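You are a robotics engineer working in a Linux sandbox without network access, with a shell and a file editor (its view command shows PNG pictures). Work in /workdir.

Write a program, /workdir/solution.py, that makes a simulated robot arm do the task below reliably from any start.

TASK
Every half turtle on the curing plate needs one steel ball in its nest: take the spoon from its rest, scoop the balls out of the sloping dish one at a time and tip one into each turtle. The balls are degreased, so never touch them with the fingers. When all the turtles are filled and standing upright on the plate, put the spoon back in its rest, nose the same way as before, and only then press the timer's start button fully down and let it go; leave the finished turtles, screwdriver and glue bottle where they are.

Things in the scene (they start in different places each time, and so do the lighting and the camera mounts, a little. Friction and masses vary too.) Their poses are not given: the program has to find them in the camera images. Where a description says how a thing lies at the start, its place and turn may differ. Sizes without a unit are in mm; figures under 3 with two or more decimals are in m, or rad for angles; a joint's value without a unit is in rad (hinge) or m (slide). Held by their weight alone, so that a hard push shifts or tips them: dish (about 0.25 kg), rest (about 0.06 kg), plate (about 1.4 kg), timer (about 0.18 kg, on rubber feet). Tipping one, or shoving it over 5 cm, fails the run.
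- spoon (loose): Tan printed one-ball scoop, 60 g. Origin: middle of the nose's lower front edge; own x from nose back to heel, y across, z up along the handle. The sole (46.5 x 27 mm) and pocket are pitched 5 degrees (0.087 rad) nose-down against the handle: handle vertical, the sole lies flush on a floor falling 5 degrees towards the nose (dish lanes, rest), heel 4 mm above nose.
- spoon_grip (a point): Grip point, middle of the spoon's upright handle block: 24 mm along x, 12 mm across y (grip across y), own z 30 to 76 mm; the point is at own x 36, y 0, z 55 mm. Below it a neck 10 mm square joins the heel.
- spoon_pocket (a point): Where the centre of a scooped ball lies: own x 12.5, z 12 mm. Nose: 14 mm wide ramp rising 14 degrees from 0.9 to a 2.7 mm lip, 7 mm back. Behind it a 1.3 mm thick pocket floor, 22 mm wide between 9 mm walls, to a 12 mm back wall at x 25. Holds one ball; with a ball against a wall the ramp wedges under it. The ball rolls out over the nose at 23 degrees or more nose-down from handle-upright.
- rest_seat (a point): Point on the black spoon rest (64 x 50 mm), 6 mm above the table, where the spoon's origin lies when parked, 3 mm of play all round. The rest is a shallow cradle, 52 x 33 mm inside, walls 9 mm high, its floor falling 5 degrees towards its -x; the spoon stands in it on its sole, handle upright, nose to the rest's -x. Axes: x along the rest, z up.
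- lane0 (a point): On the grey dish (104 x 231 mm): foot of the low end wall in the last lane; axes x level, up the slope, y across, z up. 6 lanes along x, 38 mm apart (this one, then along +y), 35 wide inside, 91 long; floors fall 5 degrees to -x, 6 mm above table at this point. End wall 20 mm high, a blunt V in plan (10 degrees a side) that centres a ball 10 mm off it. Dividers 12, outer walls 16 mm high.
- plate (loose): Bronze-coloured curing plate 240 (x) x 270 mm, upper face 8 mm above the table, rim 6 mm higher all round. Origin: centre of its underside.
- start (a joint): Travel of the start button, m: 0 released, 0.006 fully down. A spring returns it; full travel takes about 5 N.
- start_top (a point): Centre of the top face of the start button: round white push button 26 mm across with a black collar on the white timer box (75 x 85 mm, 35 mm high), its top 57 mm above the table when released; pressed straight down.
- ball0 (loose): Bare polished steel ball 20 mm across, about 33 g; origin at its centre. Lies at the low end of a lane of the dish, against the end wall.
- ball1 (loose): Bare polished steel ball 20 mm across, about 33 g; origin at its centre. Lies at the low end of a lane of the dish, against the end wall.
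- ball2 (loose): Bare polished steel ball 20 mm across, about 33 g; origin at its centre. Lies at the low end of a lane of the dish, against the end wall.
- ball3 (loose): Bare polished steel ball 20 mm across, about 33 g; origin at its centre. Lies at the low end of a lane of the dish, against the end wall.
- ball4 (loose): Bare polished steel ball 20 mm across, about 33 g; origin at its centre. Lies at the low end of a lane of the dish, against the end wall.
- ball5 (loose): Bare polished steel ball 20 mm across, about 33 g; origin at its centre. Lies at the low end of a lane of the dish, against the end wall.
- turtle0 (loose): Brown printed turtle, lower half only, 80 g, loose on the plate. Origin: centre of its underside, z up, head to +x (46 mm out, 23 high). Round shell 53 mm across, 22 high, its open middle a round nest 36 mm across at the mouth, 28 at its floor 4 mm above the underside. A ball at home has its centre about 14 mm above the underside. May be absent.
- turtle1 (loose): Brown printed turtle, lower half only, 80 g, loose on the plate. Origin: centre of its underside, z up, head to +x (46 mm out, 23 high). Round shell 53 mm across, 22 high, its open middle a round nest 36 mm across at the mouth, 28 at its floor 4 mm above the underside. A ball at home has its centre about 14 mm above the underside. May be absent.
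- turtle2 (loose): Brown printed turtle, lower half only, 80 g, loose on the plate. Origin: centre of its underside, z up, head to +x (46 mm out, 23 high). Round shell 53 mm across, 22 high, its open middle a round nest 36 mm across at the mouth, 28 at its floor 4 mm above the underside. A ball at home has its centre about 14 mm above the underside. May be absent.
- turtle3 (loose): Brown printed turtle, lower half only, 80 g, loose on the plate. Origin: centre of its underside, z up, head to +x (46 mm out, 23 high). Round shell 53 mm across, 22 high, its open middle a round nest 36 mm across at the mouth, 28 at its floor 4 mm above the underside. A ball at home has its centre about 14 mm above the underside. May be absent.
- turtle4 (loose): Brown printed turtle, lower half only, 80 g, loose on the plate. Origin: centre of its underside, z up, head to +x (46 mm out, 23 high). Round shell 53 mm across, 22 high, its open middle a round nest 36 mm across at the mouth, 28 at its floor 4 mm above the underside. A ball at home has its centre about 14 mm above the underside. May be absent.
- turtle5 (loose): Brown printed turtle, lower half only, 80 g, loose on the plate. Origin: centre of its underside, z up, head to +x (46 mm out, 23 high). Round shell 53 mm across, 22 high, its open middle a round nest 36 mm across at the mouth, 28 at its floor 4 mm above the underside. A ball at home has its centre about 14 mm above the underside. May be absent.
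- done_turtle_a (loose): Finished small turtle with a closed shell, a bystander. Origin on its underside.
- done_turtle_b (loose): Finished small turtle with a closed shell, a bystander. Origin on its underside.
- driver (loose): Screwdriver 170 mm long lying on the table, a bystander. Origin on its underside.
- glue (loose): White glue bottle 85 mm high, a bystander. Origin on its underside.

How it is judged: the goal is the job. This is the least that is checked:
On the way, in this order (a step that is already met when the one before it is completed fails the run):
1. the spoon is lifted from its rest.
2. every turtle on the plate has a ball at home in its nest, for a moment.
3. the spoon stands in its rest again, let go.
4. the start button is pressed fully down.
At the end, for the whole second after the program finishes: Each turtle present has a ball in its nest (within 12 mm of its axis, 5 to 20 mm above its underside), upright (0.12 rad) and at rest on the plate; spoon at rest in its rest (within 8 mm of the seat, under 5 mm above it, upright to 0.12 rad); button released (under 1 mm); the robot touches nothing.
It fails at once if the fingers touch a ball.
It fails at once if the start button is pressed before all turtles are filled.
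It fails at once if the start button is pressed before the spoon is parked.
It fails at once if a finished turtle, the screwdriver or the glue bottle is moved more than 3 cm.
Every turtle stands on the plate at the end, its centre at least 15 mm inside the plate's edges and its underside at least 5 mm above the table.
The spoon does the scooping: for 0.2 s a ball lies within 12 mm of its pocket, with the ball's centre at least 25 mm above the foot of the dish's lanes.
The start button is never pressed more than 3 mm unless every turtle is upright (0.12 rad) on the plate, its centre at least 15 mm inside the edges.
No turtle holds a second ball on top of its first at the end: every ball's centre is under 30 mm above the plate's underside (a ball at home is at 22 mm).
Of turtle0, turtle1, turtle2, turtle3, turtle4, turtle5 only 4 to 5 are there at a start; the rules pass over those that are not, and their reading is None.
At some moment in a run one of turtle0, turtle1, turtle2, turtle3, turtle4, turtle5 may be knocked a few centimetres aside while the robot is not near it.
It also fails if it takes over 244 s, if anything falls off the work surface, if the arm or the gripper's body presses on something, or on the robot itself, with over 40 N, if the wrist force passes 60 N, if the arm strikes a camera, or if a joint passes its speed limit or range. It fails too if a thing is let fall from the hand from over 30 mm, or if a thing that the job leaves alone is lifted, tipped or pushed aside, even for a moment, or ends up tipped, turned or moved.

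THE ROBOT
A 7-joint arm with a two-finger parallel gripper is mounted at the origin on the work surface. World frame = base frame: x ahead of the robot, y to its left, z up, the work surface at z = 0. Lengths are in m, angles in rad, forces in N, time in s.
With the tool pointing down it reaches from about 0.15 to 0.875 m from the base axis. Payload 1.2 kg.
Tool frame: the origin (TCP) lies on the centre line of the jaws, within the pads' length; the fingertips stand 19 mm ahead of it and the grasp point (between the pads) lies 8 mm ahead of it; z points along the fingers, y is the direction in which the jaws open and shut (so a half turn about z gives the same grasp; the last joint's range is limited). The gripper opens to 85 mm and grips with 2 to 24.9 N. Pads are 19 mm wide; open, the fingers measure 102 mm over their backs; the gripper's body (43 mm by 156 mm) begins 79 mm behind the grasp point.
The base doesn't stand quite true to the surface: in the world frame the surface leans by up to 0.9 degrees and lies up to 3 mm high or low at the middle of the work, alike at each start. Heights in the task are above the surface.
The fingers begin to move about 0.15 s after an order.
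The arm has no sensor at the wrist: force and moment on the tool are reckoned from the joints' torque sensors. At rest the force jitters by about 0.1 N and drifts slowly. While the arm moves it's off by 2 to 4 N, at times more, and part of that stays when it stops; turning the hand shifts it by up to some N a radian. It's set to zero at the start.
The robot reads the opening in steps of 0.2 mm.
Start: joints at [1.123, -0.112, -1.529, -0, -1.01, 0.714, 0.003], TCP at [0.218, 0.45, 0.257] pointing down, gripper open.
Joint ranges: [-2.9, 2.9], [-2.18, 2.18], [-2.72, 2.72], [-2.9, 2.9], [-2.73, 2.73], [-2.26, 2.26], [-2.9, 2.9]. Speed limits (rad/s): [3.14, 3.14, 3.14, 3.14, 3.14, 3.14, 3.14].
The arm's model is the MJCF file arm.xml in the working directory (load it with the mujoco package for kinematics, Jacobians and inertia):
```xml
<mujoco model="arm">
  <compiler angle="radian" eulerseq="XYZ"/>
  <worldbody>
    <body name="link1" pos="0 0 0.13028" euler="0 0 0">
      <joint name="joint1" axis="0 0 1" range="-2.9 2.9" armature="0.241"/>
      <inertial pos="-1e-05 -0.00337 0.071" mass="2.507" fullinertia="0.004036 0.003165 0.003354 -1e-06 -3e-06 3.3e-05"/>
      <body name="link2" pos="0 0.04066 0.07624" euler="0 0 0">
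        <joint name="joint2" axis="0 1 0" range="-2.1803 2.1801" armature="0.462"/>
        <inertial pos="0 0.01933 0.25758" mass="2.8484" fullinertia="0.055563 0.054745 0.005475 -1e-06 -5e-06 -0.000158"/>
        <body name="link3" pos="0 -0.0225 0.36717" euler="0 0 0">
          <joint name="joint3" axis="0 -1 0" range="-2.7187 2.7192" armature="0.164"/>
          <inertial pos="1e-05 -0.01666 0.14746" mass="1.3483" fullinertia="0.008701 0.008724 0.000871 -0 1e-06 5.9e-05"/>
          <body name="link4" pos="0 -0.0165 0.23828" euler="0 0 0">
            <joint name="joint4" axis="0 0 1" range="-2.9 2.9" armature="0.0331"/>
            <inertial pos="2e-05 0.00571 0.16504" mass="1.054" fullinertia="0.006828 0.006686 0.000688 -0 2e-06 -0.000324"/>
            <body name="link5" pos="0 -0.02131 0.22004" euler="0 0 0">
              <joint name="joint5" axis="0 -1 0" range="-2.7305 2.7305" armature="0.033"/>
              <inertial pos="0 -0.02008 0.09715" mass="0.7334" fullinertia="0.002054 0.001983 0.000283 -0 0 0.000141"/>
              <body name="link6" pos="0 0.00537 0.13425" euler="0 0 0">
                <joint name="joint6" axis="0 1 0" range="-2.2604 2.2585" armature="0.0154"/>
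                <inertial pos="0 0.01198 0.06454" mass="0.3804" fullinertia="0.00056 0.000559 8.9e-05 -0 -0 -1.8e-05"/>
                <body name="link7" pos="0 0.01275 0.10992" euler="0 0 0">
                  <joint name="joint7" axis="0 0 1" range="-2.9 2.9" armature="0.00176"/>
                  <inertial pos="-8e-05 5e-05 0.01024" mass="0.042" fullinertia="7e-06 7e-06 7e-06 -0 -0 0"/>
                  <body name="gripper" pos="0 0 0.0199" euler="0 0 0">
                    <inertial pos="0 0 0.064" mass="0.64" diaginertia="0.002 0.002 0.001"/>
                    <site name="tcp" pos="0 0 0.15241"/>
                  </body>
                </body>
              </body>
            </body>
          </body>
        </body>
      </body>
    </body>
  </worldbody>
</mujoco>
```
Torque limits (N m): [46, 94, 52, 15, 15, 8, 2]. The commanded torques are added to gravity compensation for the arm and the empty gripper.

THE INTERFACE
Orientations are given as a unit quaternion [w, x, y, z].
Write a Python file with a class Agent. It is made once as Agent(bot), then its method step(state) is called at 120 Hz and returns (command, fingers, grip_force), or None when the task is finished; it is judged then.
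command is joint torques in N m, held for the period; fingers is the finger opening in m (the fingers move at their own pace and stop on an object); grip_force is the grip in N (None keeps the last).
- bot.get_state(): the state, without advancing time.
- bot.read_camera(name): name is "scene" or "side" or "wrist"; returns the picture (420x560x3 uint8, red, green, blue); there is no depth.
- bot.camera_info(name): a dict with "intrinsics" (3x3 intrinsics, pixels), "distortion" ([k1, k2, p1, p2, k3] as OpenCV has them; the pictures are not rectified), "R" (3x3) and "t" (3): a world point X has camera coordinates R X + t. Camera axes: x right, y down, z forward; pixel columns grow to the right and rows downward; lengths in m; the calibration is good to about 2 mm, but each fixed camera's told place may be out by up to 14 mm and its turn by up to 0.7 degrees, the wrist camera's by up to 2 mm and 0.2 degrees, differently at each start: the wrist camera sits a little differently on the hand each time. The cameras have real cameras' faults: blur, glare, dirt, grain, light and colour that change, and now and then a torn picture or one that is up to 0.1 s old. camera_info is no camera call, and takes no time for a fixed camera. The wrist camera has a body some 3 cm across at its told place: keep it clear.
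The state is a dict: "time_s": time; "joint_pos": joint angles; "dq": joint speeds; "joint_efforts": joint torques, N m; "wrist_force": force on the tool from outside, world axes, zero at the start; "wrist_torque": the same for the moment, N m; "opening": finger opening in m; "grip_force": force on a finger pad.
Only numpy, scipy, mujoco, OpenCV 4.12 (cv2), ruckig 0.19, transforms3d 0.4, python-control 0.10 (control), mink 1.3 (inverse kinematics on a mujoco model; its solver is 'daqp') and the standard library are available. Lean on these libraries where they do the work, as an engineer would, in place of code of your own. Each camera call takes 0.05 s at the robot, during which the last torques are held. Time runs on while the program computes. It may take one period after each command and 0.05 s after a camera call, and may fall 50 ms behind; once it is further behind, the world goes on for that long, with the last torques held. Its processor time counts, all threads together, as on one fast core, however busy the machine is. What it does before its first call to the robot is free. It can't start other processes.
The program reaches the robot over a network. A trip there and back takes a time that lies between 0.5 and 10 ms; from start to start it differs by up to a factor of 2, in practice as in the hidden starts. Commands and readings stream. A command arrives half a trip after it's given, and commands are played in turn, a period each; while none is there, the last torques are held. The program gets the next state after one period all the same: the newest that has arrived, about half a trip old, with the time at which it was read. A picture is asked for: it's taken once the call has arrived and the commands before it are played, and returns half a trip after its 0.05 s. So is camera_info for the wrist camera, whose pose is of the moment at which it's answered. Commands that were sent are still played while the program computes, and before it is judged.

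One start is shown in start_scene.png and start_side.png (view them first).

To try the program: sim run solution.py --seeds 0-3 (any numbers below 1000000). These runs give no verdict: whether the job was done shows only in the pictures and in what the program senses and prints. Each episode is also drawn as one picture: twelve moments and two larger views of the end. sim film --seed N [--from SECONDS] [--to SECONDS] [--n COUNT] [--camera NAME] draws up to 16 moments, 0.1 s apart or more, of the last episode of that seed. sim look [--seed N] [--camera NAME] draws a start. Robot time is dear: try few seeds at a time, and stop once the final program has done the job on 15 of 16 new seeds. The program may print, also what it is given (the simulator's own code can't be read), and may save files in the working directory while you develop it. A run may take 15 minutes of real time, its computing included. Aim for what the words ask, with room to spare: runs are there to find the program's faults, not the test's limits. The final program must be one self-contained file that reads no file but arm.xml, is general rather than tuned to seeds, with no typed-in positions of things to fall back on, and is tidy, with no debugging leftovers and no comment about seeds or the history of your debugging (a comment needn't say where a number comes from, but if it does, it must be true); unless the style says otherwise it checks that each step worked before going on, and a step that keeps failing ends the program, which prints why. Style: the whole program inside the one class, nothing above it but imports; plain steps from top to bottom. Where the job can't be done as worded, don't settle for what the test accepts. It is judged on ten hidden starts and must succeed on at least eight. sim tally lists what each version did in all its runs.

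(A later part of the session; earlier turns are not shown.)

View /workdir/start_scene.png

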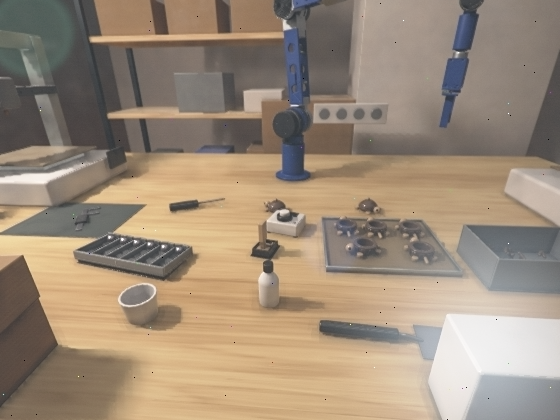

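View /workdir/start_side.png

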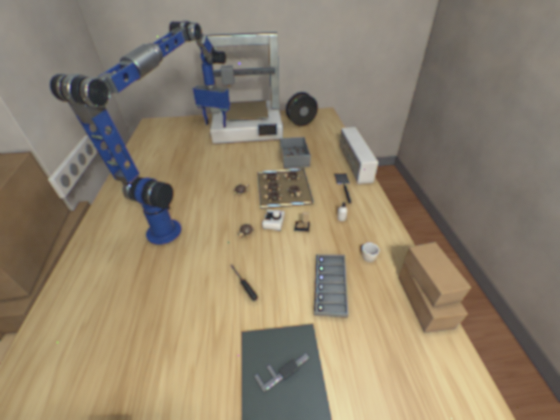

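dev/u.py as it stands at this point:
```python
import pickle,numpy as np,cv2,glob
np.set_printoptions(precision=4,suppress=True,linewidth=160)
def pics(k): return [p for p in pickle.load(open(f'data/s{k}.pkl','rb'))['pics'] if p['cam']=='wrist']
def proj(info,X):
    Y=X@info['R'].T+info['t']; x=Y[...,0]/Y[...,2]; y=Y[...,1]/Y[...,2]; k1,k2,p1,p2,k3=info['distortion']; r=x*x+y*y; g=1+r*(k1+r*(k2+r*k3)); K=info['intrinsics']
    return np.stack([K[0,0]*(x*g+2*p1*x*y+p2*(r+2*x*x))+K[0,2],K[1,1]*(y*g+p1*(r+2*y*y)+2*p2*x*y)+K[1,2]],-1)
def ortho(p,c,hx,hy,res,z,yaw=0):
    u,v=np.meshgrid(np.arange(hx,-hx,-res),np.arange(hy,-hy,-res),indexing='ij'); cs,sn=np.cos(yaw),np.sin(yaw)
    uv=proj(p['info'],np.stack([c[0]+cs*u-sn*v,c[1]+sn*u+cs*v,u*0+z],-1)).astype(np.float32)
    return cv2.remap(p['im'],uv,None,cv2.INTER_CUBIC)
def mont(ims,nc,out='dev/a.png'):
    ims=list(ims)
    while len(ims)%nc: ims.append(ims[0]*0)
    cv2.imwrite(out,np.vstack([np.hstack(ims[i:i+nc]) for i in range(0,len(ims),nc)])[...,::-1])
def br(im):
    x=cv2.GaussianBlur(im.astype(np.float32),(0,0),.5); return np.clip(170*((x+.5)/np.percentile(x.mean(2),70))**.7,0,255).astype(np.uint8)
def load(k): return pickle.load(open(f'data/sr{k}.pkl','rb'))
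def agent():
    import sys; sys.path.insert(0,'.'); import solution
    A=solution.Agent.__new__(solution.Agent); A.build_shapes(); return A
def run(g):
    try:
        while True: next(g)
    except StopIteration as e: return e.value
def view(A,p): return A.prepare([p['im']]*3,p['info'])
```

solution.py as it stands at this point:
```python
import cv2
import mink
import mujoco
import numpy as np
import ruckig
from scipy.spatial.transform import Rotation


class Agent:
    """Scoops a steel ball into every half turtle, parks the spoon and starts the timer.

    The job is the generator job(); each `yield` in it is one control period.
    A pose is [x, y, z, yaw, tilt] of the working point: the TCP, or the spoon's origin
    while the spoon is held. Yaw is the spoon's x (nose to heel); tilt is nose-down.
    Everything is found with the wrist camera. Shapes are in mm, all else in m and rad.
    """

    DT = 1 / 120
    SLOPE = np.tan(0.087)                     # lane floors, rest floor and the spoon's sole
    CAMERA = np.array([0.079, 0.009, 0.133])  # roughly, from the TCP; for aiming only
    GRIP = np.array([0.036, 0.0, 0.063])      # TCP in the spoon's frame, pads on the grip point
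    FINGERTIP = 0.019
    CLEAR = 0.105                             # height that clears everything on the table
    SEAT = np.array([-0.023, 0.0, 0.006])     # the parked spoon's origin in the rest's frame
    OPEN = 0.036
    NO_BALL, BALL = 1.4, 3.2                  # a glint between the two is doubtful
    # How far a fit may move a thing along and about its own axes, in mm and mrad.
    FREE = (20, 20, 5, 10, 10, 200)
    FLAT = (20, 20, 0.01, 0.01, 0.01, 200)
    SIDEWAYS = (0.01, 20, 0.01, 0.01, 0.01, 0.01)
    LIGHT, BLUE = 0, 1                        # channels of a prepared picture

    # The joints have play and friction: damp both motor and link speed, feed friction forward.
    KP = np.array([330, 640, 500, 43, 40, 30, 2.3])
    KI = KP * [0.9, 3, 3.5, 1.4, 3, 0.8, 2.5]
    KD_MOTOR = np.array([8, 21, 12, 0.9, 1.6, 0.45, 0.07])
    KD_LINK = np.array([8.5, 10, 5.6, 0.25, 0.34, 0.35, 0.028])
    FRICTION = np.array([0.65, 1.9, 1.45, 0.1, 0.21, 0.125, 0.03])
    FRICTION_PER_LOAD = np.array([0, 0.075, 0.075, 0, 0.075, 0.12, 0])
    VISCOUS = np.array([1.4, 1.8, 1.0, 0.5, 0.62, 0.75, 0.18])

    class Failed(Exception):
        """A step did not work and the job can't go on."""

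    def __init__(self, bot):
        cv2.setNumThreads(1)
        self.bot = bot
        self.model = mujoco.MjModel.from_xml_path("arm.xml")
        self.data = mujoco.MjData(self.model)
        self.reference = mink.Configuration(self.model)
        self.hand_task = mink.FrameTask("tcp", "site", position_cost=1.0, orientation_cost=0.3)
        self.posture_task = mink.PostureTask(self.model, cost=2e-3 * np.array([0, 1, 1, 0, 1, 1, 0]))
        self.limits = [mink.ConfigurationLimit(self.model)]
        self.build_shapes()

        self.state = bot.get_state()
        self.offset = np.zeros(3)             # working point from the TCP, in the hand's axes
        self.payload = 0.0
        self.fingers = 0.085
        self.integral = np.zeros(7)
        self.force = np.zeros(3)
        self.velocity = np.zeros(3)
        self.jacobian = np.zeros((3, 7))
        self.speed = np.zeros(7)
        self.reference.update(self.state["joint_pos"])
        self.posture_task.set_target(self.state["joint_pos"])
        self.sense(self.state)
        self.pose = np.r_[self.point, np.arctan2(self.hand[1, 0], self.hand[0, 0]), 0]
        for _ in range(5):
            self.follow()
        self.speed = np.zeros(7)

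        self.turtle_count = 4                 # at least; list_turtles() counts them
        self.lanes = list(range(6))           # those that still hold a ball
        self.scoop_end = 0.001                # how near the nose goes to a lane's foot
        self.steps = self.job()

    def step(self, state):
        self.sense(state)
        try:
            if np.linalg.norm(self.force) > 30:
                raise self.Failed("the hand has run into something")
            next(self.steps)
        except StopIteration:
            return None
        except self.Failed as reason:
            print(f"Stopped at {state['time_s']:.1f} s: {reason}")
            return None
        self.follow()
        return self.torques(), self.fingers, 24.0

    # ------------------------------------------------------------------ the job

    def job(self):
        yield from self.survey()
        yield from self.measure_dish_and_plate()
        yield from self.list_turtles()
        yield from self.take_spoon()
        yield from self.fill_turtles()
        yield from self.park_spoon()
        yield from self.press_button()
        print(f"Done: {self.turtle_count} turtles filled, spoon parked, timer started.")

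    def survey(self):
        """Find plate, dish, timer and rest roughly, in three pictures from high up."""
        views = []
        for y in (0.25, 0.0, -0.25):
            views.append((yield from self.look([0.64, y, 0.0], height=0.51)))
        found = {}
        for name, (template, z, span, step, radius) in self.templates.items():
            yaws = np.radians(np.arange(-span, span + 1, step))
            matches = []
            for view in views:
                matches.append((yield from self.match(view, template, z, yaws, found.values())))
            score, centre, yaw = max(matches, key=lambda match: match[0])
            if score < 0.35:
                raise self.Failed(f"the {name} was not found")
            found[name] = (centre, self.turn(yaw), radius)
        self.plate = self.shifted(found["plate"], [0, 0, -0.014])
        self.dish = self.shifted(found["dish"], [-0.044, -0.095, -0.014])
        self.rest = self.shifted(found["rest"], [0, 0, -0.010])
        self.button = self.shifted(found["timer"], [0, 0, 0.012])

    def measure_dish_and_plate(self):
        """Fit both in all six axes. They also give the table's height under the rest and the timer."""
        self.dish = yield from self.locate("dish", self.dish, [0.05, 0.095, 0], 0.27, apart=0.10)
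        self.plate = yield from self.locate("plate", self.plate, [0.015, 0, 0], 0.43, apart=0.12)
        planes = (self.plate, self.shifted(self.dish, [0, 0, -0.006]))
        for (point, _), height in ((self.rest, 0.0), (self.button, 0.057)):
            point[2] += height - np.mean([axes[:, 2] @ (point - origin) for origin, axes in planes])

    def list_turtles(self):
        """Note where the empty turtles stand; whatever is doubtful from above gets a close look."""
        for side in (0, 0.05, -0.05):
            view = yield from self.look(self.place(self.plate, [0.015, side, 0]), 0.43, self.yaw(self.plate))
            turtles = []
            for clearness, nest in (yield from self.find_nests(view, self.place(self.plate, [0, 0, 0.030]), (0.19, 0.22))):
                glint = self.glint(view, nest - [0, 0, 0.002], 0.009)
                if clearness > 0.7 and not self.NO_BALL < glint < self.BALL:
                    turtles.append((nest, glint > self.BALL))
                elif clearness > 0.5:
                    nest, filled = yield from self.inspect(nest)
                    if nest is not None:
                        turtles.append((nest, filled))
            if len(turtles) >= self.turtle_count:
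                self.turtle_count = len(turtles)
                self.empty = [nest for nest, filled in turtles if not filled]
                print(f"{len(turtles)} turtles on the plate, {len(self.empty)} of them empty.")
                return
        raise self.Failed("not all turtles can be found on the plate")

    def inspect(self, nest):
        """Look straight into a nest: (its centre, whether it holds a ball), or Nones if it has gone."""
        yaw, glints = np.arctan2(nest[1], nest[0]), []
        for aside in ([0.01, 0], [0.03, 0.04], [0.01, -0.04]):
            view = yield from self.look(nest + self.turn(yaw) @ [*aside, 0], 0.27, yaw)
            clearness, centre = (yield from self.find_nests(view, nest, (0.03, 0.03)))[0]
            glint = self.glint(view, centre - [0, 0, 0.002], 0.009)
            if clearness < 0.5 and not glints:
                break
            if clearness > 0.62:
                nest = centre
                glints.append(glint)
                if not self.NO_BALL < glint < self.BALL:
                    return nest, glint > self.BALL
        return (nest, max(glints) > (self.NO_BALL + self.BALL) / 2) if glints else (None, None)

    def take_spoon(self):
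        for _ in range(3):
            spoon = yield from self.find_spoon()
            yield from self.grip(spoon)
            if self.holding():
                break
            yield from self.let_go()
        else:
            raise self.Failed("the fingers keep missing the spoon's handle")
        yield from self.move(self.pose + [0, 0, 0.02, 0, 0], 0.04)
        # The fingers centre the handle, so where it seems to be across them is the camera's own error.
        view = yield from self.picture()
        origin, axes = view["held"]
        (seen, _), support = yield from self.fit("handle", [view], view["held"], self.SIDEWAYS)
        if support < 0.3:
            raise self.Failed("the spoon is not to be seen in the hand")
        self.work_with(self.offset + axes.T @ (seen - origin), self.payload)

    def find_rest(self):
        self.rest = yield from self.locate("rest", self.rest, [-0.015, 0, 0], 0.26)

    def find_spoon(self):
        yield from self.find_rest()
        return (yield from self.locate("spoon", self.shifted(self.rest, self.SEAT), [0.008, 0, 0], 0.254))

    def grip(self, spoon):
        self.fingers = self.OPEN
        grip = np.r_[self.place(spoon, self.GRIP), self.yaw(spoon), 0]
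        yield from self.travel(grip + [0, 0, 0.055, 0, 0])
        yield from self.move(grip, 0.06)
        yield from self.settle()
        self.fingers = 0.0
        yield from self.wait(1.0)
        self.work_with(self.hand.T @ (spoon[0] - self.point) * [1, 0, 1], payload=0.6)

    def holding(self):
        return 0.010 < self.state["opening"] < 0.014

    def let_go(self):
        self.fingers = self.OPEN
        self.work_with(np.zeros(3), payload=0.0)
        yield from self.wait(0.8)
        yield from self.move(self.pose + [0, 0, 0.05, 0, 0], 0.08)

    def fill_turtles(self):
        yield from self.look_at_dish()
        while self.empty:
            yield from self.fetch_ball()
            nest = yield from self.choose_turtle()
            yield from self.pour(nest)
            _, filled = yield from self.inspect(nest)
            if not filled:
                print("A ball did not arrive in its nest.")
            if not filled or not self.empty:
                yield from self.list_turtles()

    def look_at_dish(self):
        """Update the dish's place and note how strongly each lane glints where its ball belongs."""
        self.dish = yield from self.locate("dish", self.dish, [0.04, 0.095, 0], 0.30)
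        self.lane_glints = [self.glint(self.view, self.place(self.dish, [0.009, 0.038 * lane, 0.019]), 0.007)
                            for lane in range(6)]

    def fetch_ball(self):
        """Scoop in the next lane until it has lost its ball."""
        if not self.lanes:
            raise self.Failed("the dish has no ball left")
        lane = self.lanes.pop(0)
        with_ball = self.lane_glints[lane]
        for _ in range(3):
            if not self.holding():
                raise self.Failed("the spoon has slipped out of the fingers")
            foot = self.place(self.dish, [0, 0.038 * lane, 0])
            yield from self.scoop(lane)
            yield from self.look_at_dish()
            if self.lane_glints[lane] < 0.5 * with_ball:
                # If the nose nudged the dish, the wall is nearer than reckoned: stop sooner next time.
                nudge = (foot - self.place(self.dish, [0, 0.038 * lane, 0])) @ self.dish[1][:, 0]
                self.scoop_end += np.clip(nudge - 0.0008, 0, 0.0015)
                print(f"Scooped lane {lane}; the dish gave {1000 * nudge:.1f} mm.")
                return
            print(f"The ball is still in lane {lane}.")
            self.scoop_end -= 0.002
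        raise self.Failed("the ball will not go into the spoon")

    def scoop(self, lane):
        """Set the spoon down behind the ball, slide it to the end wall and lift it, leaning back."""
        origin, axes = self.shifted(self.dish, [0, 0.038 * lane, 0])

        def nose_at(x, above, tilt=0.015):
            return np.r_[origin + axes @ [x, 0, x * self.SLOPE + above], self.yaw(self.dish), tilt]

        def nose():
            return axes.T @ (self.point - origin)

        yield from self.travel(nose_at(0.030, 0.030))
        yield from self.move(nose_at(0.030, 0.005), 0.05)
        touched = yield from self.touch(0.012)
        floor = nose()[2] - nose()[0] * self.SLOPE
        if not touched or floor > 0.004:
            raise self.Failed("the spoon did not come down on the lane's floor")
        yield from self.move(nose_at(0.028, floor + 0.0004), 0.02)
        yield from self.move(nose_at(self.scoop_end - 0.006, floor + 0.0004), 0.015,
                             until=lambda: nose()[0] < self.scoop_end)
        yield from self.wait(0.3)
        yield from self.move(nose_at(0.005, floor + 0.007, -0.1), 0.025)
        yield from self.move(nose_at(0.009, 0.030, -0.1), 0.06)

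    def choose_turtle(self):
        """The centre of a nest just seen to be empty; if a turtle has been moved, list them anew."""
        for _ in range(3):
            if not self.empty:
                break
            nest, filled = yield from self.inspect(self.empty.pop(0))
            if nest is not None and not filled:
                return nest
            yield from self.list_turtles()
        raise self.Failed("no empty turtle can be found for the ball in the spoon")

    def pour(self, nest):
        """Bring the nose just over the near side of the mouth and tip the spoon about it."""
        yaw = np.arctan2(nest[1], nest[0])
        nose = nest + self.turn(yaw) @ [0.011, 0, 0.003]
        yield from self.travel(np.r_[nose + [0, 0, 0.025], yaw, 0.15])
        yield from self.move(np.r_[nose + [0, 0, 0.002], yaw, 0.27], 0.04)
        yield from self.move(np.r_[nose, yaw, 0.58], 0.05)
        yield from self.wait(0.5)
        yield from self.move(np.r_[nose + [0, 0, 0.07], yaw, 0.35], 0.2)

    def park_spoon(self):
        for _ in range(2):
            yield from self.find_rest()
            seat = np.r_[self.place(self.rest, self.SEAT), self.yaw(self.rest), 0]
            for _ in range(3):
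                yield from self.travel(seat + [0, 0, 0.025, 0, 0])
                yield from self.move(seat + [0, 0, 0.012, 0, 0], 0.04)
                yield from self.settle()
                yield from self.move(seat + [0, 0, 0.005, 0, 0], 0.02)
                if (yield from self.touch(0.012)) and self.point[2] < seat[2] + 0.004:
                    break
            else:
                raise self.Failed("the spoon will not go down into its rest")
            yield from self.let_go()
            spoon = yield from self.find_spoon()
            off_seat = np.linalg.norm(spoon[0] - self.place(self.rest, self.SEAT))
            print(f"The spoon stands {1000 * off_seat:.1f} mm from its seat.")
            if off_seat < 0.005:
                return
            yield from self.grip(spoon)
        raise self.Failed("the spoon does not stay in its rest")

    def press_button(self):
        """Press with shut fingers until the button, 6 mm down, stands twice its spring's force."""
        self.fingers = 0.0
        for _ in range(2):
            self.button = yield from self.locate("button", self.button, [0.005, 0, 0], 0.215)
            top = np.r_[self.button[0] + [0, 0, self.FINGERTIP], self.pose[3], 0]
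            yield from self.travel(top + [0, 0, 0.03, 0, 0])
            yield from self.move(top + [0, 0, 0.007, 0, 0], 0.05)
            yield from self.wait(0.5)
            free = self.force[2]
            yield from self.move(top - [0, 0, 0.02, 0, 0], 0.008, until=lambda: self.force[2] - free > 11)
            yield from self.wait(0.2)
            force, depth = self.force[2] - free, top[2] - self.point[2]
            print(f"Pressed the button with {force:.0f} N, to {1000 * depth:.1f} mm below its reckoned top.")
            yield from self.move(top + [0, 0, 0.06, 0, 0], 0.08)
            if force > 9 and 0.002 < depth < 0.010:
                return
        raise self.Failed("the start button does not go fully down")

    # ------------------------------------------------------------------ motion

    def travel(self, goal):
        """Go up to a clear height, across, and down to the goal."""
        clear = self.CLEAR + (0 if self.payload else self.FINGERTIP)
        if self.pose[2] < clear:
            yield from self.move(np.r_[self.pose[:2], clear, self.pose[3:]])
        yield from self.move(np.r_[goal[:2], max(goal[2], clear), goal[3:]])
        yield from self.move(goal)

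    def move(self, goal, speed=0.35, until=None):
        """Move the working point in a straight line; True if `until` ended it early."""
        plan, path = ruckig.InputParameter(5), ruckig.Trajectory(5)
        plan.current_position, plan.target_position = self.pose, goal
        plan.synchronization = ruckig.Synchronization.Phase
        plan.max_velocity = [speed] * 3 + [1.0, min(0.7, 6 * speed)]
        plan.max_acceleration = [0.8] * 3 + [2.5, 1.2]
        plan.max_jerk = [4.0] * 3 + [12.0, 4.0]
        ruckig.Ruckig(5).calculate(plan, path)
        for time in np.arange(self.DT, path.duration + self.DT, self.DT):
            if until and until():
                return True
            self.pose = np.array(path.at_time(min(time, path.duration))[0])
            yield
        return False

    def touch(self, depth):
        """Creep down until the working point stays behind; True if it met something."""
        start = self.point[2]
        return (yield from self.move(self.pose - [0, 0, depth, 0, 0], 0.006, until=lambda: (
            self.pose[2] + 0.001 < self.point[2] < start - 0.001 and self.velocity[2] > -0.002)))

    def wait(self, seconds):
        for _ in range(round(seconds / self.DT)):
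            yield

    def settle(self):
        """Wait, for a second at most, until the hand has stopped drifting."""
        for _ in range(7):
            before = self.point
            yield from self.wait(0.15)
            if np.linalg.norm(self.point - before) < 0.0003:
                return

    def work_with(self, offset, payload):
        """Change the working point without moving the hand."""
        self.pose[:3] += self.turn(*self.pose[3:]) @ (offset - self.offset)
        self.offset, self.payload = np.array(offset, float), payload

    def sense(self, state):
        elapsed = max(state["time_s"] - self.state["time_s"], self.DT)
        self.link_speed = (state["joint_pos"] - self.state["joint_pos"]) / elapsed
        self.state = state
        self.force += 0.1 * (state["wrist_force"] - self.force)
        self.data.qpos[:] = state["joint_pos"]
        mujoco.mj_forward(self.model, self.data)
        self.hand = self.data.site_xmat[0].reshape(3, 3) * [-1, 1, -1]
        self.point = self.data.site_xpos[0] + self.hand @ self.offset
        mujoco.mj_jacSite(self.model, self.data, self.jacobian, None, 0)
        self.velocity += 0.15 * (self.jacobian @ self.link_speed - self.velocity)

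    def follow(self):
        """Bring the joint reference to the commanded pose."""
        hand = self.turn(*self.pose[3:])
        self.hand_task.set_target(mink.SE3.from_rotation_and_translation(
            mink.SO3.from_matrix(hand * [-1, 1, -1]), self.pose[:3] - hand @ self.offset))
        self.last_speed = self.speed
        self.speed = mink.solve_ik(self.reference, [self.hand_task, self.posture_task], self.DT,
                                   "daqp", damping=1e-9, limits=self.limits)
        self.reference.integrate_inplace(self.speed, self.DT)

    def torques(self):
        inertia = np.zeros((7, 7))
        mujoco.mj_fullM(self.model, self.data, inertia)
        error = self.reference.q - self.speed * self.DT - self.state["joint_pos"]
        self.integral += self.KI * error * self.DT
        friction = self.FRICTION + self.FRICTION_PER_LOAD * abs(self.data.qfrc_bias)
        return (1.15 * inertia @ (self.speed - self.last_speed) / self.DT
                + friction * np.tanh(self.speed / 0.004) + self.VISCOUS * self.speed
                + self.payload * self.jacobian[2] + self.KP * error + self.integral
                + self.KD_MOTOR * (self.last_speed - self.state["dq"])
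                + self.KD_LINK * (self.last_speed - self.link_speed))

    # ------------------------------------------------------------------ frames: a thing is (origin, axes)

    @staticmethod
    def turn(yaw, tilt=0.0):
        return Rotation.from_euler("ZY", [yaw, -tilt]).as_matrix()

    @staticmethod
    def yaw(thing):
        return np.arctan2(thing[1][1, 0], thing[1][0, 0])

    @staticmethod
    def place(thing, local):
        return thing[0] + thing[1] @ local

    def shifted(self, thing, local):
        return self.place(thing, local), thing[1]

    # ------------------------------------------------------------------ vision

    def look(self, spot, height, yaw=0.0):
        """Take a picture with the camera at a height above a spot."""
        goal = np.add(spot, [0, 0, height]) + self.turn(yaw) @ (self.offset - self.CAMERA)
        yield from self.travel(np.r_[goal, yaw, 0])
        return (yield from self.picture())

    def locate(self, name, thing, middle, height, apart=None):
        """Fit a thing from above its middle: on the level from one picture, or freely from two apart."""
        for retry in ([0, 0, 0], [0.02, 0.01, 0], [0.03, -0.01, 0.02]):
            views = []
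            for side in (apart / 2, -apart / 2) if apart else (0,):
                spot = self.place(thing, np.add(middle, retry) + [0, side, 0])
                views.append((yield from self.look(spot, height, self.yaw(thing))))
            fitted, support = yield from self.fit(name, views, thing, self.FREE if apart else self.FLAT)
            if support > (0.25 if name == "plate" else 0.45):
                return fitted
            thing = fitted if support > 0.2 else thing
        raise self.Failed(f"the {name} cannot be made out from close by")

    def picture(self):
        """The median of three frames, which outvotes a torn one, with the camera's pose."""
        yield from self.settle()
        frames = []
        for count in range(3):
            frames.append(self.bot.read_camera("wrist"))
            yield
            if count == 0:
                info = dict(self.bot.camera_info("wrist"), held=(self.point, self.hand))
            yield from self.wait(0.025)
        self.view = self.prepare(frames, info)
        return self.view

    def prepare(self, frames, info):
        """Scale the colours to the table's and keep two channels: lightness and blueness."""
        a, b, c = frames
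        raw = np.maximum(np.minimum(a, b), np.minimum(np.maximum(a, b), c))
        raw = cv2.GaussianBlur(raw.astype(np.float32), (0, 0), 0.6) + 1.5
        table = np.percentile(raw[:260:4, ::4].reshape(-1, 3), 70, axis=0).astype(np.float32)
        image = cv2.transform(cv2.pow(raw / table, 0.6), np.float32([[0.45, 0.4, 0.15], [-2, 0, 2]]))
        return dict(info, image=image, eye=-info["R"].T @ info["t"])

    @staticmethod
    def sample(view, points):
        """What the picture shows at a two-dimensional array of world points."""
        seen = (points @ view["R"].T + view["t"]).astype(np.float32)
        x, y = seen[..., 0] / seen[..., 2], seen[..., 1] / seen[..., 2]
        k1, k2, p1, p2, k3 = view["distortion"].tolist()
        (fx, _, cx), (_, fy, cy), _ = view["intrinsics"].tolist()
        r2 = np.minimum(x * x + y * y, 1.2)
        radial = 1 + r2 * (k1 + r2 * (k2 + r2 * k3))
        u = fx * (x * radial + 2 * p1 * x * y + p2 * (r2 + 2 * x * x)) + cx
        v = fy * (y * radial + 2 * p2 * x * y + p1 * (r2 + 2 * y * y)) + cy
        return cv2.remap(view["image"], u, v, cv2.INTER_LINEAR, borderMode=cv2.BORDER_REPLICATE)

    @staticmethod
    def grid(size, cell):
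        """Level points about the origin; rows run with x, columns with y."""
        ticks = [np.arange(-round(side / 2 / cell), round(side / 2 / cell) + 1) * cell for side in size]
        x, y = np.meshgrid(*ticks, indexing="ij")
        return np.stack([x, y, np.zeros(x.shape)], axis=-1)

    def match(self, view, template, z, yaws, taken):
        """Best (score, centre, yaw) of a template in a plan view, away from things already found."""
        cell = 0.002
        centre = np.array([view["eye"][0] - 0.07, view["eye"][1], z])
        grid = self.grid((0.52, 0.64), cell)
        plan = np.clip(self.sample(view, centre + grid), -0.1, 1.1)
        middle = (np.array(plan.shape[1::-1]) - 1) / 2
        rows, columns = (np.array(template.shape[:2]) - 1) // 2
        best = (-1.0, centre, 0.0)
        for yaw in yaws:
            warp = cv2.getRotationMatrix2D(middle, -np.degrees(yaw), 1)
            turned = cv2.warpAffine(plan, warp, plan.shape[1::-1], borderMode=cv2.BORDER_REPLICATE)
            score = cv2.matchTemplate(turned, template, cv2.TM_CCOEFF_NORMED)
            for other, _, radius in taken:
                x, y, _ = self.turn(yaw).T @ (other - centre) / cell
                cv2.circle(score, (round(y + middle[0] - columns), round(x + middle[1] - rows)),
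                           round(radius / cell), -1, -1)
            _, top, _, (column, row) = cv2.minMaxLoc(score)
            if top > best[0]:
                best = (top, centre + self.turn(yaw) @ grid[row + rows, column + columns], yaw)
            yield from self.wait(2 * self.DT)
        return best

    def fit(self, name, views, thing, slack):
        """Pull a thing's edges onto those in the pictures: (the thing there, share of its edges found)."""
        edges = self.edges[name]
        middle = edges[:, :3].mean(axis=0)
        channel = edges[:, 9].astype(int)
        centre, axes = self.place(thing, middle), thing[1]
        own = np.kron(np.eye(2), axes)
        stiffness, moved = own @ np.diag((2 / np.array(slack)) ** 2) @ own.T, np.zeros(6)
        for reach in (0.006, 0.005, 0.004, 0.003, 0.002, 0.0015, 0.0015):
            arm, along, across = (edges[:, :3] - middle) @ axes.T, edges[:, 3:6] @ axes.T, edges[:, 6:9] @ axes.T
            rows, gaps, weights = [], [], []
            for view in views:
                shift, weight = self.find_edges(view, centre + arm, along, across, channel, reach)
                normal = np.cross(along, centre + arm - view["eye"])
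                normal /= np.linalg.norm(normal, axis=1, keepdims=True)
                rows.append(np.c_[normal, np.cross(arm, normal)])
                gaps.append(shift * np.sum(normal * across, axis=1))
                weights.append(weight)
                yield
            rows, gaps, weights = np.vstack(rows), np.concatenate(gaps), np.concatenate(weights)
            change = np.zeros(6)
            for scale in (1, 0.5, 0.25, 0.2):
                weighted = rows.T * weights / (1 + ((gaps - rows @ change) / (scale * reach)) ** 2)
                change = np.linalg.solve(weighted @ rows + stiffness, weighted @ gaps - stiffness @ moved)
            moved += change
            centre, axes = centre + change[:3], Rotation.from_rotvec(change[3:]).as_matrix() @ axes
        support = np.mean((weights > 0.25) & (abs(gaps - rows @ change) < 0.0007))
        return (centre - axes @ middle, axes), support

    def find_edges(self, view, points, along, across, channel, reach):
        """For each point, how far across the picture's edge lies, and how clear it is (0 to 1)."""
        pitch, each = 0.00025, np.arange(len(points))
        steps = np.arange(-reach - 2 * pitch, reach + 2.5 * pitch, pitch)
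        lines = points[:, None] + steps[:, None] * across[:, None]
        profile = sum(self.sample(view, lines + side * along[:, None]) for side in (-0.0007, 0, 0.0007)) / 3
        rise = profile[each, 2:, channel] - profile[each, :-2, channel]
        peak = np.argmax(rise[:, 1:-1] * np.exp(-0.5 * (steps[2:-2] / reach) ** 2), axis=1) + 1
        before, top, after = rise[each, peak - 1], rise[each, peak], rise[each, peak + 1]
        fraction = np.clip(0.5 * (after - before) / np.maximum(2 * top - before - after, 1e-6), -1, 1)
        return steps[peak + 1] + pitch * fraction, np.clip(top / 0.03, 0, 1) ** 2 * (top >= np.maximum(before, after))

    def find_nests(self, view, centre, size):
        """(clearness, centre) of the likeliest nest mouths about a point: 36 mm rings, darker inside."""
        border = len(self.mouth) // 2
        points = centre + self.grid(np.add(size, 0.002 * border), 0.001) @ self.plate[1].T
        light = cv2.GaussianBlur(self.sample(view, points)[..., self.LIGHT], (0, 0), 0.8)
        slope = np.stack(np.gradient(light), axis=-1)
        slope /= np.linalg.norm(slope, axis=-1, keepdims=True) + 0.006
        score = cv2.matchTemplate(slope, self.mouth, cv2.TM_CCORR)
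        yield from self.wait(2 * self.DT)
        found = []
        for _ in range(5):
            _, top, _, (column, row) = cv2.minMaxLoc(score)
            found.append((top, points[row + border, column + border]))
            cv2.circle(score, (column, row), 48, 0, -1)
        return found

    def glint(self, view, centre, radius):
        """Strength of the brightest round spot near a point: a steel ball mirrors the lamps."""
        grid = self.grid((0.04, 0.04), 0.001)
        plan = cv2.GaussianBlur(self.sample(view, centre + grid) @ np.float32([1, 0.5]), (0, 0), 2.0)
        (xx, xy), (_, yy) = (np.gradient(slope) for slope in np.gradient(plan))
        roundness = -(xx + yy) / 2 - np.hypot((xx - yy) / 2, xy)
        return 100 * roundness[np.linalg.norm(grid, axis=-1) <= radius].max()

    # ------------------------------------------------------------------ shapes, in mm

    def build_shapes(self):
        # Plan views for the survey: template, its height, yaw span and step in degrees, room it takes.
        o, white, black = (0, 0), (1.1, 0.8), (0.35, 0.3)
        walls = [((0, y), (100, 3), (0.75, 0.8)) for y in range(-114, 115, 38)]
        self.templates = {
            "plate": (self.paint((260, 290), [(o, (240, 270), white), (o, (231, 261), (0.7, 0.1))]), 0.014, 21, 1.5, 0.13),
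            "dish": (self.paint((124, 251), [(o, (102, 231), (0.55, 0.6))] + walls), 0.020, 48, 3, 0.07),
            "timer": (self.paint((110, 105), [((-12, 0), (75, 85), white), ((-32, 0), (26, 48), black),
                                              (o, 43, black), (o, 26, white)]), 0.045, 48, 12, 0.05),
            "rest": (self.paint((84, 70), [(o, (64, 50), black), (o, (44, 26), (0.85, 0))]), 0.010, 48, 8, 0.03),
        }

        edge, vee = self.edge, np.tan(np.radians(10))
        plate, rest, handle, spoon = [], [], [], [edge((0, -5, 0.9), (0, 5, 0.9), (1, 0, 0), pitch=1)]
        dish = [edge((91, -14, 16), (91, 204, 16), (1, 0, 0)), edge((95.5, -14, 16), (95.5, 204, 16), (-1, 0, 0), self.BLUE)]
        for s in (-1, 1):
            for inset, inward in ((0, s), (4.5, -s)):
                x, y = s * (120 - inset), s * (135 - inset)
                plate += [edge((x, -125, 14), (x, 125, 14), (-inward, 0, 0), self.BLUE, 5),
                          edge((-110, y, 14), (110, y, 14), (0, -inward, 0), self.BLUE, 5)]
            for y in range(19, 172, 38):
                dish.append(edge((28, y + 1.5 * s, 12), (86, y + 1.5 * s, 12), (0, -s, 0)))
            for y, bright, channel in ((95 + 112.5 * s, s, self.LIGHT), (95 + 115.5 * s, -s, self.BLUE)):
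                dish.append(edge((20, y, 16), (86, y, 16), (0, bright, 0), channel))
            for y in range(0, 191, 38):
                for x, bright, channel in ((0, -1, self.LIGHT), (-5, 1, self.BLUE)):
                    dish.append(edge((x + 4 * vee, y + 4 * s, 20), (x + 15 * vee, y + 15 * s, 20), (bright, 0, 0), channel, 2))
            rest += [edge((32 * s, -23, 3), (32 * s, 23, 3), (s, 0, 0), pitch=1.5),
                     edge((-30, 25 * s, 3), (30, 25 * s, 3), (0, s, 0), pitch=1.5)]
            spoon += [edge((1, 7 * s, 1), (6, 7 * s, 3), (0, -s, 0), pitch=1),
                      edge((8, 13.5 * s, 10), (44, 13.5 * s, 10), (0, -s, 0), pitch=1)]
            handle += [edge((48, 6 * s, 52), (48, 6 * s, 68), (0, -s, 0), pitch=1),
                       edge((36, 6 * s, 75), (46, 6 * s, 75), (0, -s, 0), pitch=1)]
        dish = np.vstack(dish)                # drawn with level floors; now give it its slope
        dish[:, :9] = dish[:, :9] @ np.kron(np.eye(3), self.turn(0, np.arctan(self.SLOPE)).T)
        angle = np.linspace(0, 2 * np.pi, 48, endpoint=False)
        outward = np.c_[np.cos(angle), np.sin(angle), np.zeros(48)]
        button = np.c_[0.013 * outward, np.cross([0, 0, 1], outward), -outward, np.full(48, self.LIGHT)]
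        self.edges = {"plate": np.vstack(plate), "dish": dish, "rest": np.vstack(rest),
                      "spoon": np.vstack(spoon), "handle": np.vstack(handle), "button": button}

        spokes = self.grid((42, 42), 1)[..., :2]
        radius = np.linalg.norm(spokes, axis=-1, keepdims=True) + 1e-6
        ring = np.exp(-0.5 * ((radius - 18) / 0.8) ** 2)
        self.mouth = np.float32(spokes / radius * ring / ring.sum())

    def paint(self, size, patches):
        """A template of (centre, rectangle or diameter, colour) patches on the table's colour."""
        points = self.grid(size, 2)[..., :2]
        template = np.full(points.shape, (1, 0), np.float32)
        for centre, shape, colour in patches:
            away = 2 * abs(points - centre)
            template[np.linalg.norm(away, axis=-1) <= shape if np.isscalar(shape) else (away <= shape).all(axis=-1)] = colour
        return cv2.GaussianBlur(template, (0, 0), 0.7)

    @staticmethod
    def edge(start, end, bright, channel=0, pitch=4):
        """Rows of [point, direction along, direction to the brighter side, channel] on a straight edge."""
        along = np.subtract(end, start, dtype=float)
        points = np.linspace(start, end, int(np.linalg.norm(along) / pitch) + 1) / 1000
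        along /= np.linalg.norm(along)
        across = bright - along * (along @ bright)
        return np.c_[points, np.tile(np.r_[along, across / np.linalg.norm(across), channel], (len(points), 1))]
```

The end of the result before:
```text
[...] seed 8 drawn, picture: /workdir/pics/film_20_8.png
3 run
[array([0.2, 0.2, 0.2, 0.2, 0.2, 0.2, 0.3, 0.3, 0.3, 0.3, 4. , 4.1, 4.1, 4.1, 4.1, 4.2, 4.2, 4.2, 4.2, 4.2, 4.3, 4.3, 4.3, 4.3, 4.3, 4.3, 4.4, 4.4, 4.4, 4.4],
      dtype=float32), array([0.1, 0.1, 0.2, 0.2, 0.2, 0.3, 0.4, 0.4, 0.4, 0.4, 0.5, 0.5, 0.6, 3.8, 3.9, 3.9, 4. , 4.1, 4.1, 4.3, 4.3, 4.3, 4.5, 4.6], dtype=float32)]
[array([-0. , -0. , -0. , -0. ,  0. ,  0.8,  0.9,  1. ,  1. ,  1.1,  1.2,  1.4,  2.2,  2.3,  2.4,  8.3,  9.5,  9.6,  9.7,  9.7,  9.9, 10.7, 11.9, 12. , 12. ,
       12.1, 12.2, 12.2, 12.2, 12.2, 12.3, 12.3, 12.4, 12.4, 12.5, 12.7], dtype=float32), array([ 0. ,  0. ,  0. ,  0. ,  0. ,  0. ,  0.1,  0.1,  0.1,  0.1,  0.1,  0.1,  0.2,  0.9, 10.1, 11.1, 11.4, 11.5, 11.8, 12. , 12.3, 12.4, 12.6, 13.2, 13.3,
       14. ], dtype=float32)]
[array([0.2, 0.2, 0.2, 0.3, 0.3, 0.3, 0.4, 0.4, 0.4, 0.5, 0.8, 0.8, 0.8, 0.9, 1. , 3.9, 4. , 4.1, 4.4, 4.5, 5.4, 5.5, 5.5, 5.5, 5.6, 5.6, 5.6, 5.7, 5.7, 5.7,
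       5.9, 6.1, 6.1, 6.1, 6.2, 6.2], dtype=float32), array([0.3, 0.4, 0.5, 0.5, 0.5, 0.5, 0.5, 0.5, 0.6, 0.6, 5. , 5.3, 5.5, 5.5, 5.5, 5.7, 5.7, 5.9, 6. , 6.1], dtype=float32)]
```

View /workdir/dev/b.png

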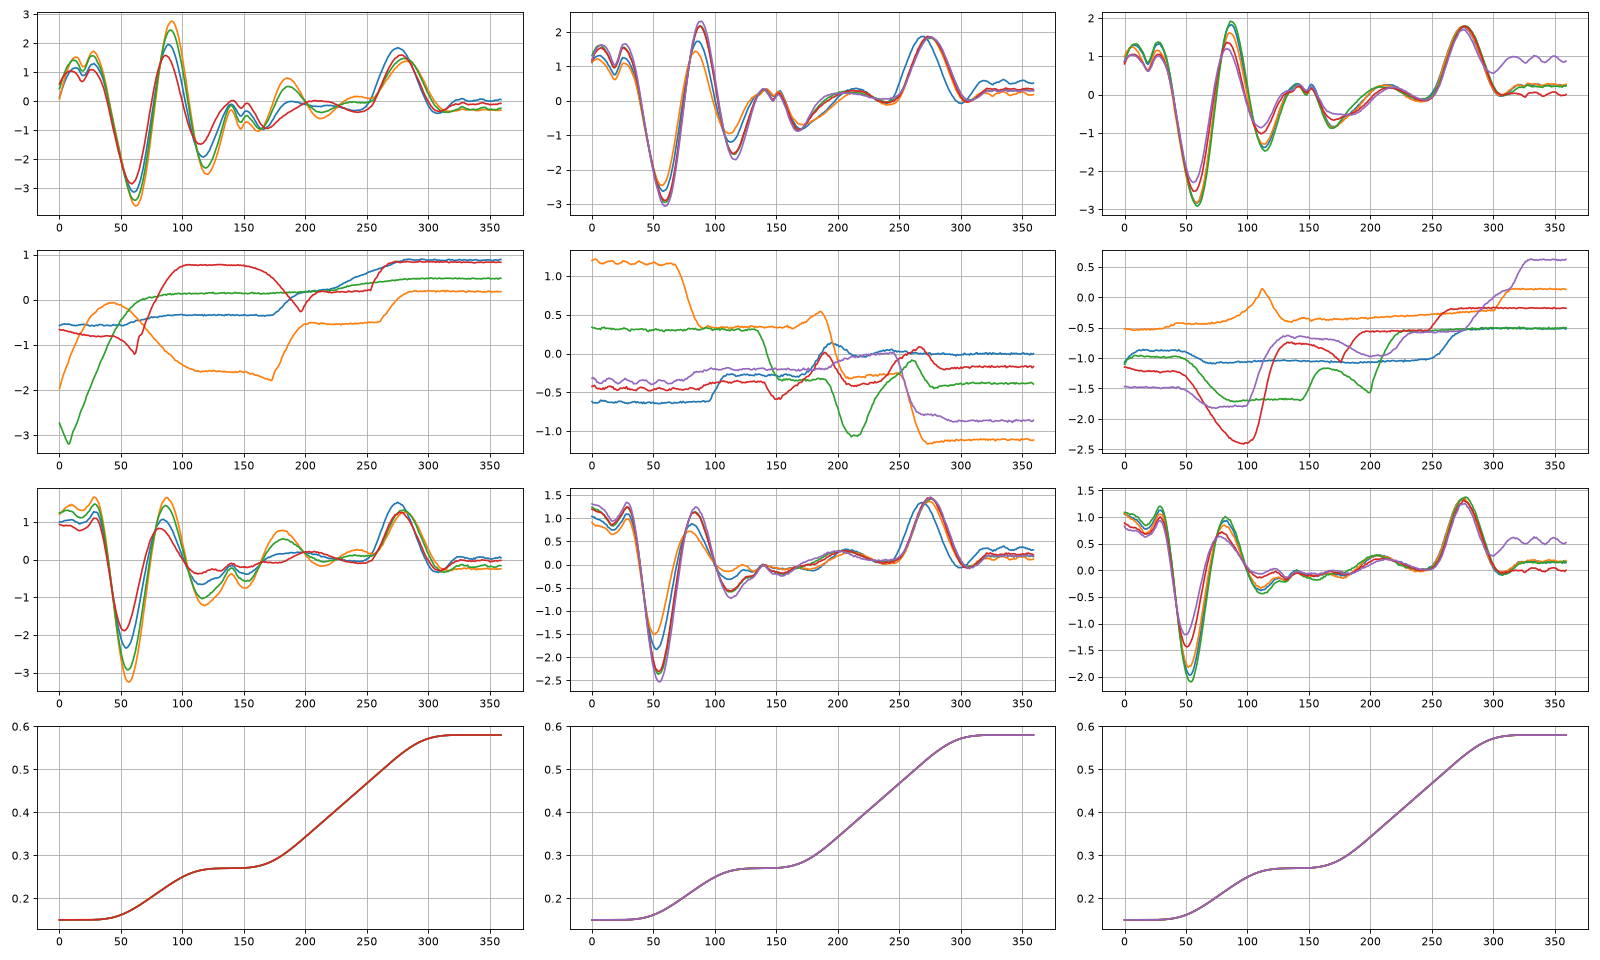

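```bash
cd /workdir; export PYTHONPATH=dev:$PYTHONPATH; python -c "
from u import *
import matplotlib.pyplot as plt
ims=[]
f,a=plt.subplots(1,3,figsize=(16,6))
for j,k in enumerate((5,0,8)):
  D=load(k); P=D['pics']; i=[n for n,p in enumerate(P) if p['who'][0]=='take_spoon' or p['who'][:2]==['picture','take_spoon']][0]
  ims+=[cv2.resize(br(p['im'])[190:350,240:360],None,fx=3,fy=3) for p in (P[i],P[i+1],P[i+3],P[i+5])]
  L=D['log'][-520:]; a[j].plot(L[:,8]*1e3-19,L[:,11],'.-'); a[j].set_xlim(46,66); a[j].grid()
mont(ims,4); plt.tight_layout(); plt.savefig('dev/b.png',dpi=80)"
```

View /workdir/dev/a.png

View /workdir/dev/b.png

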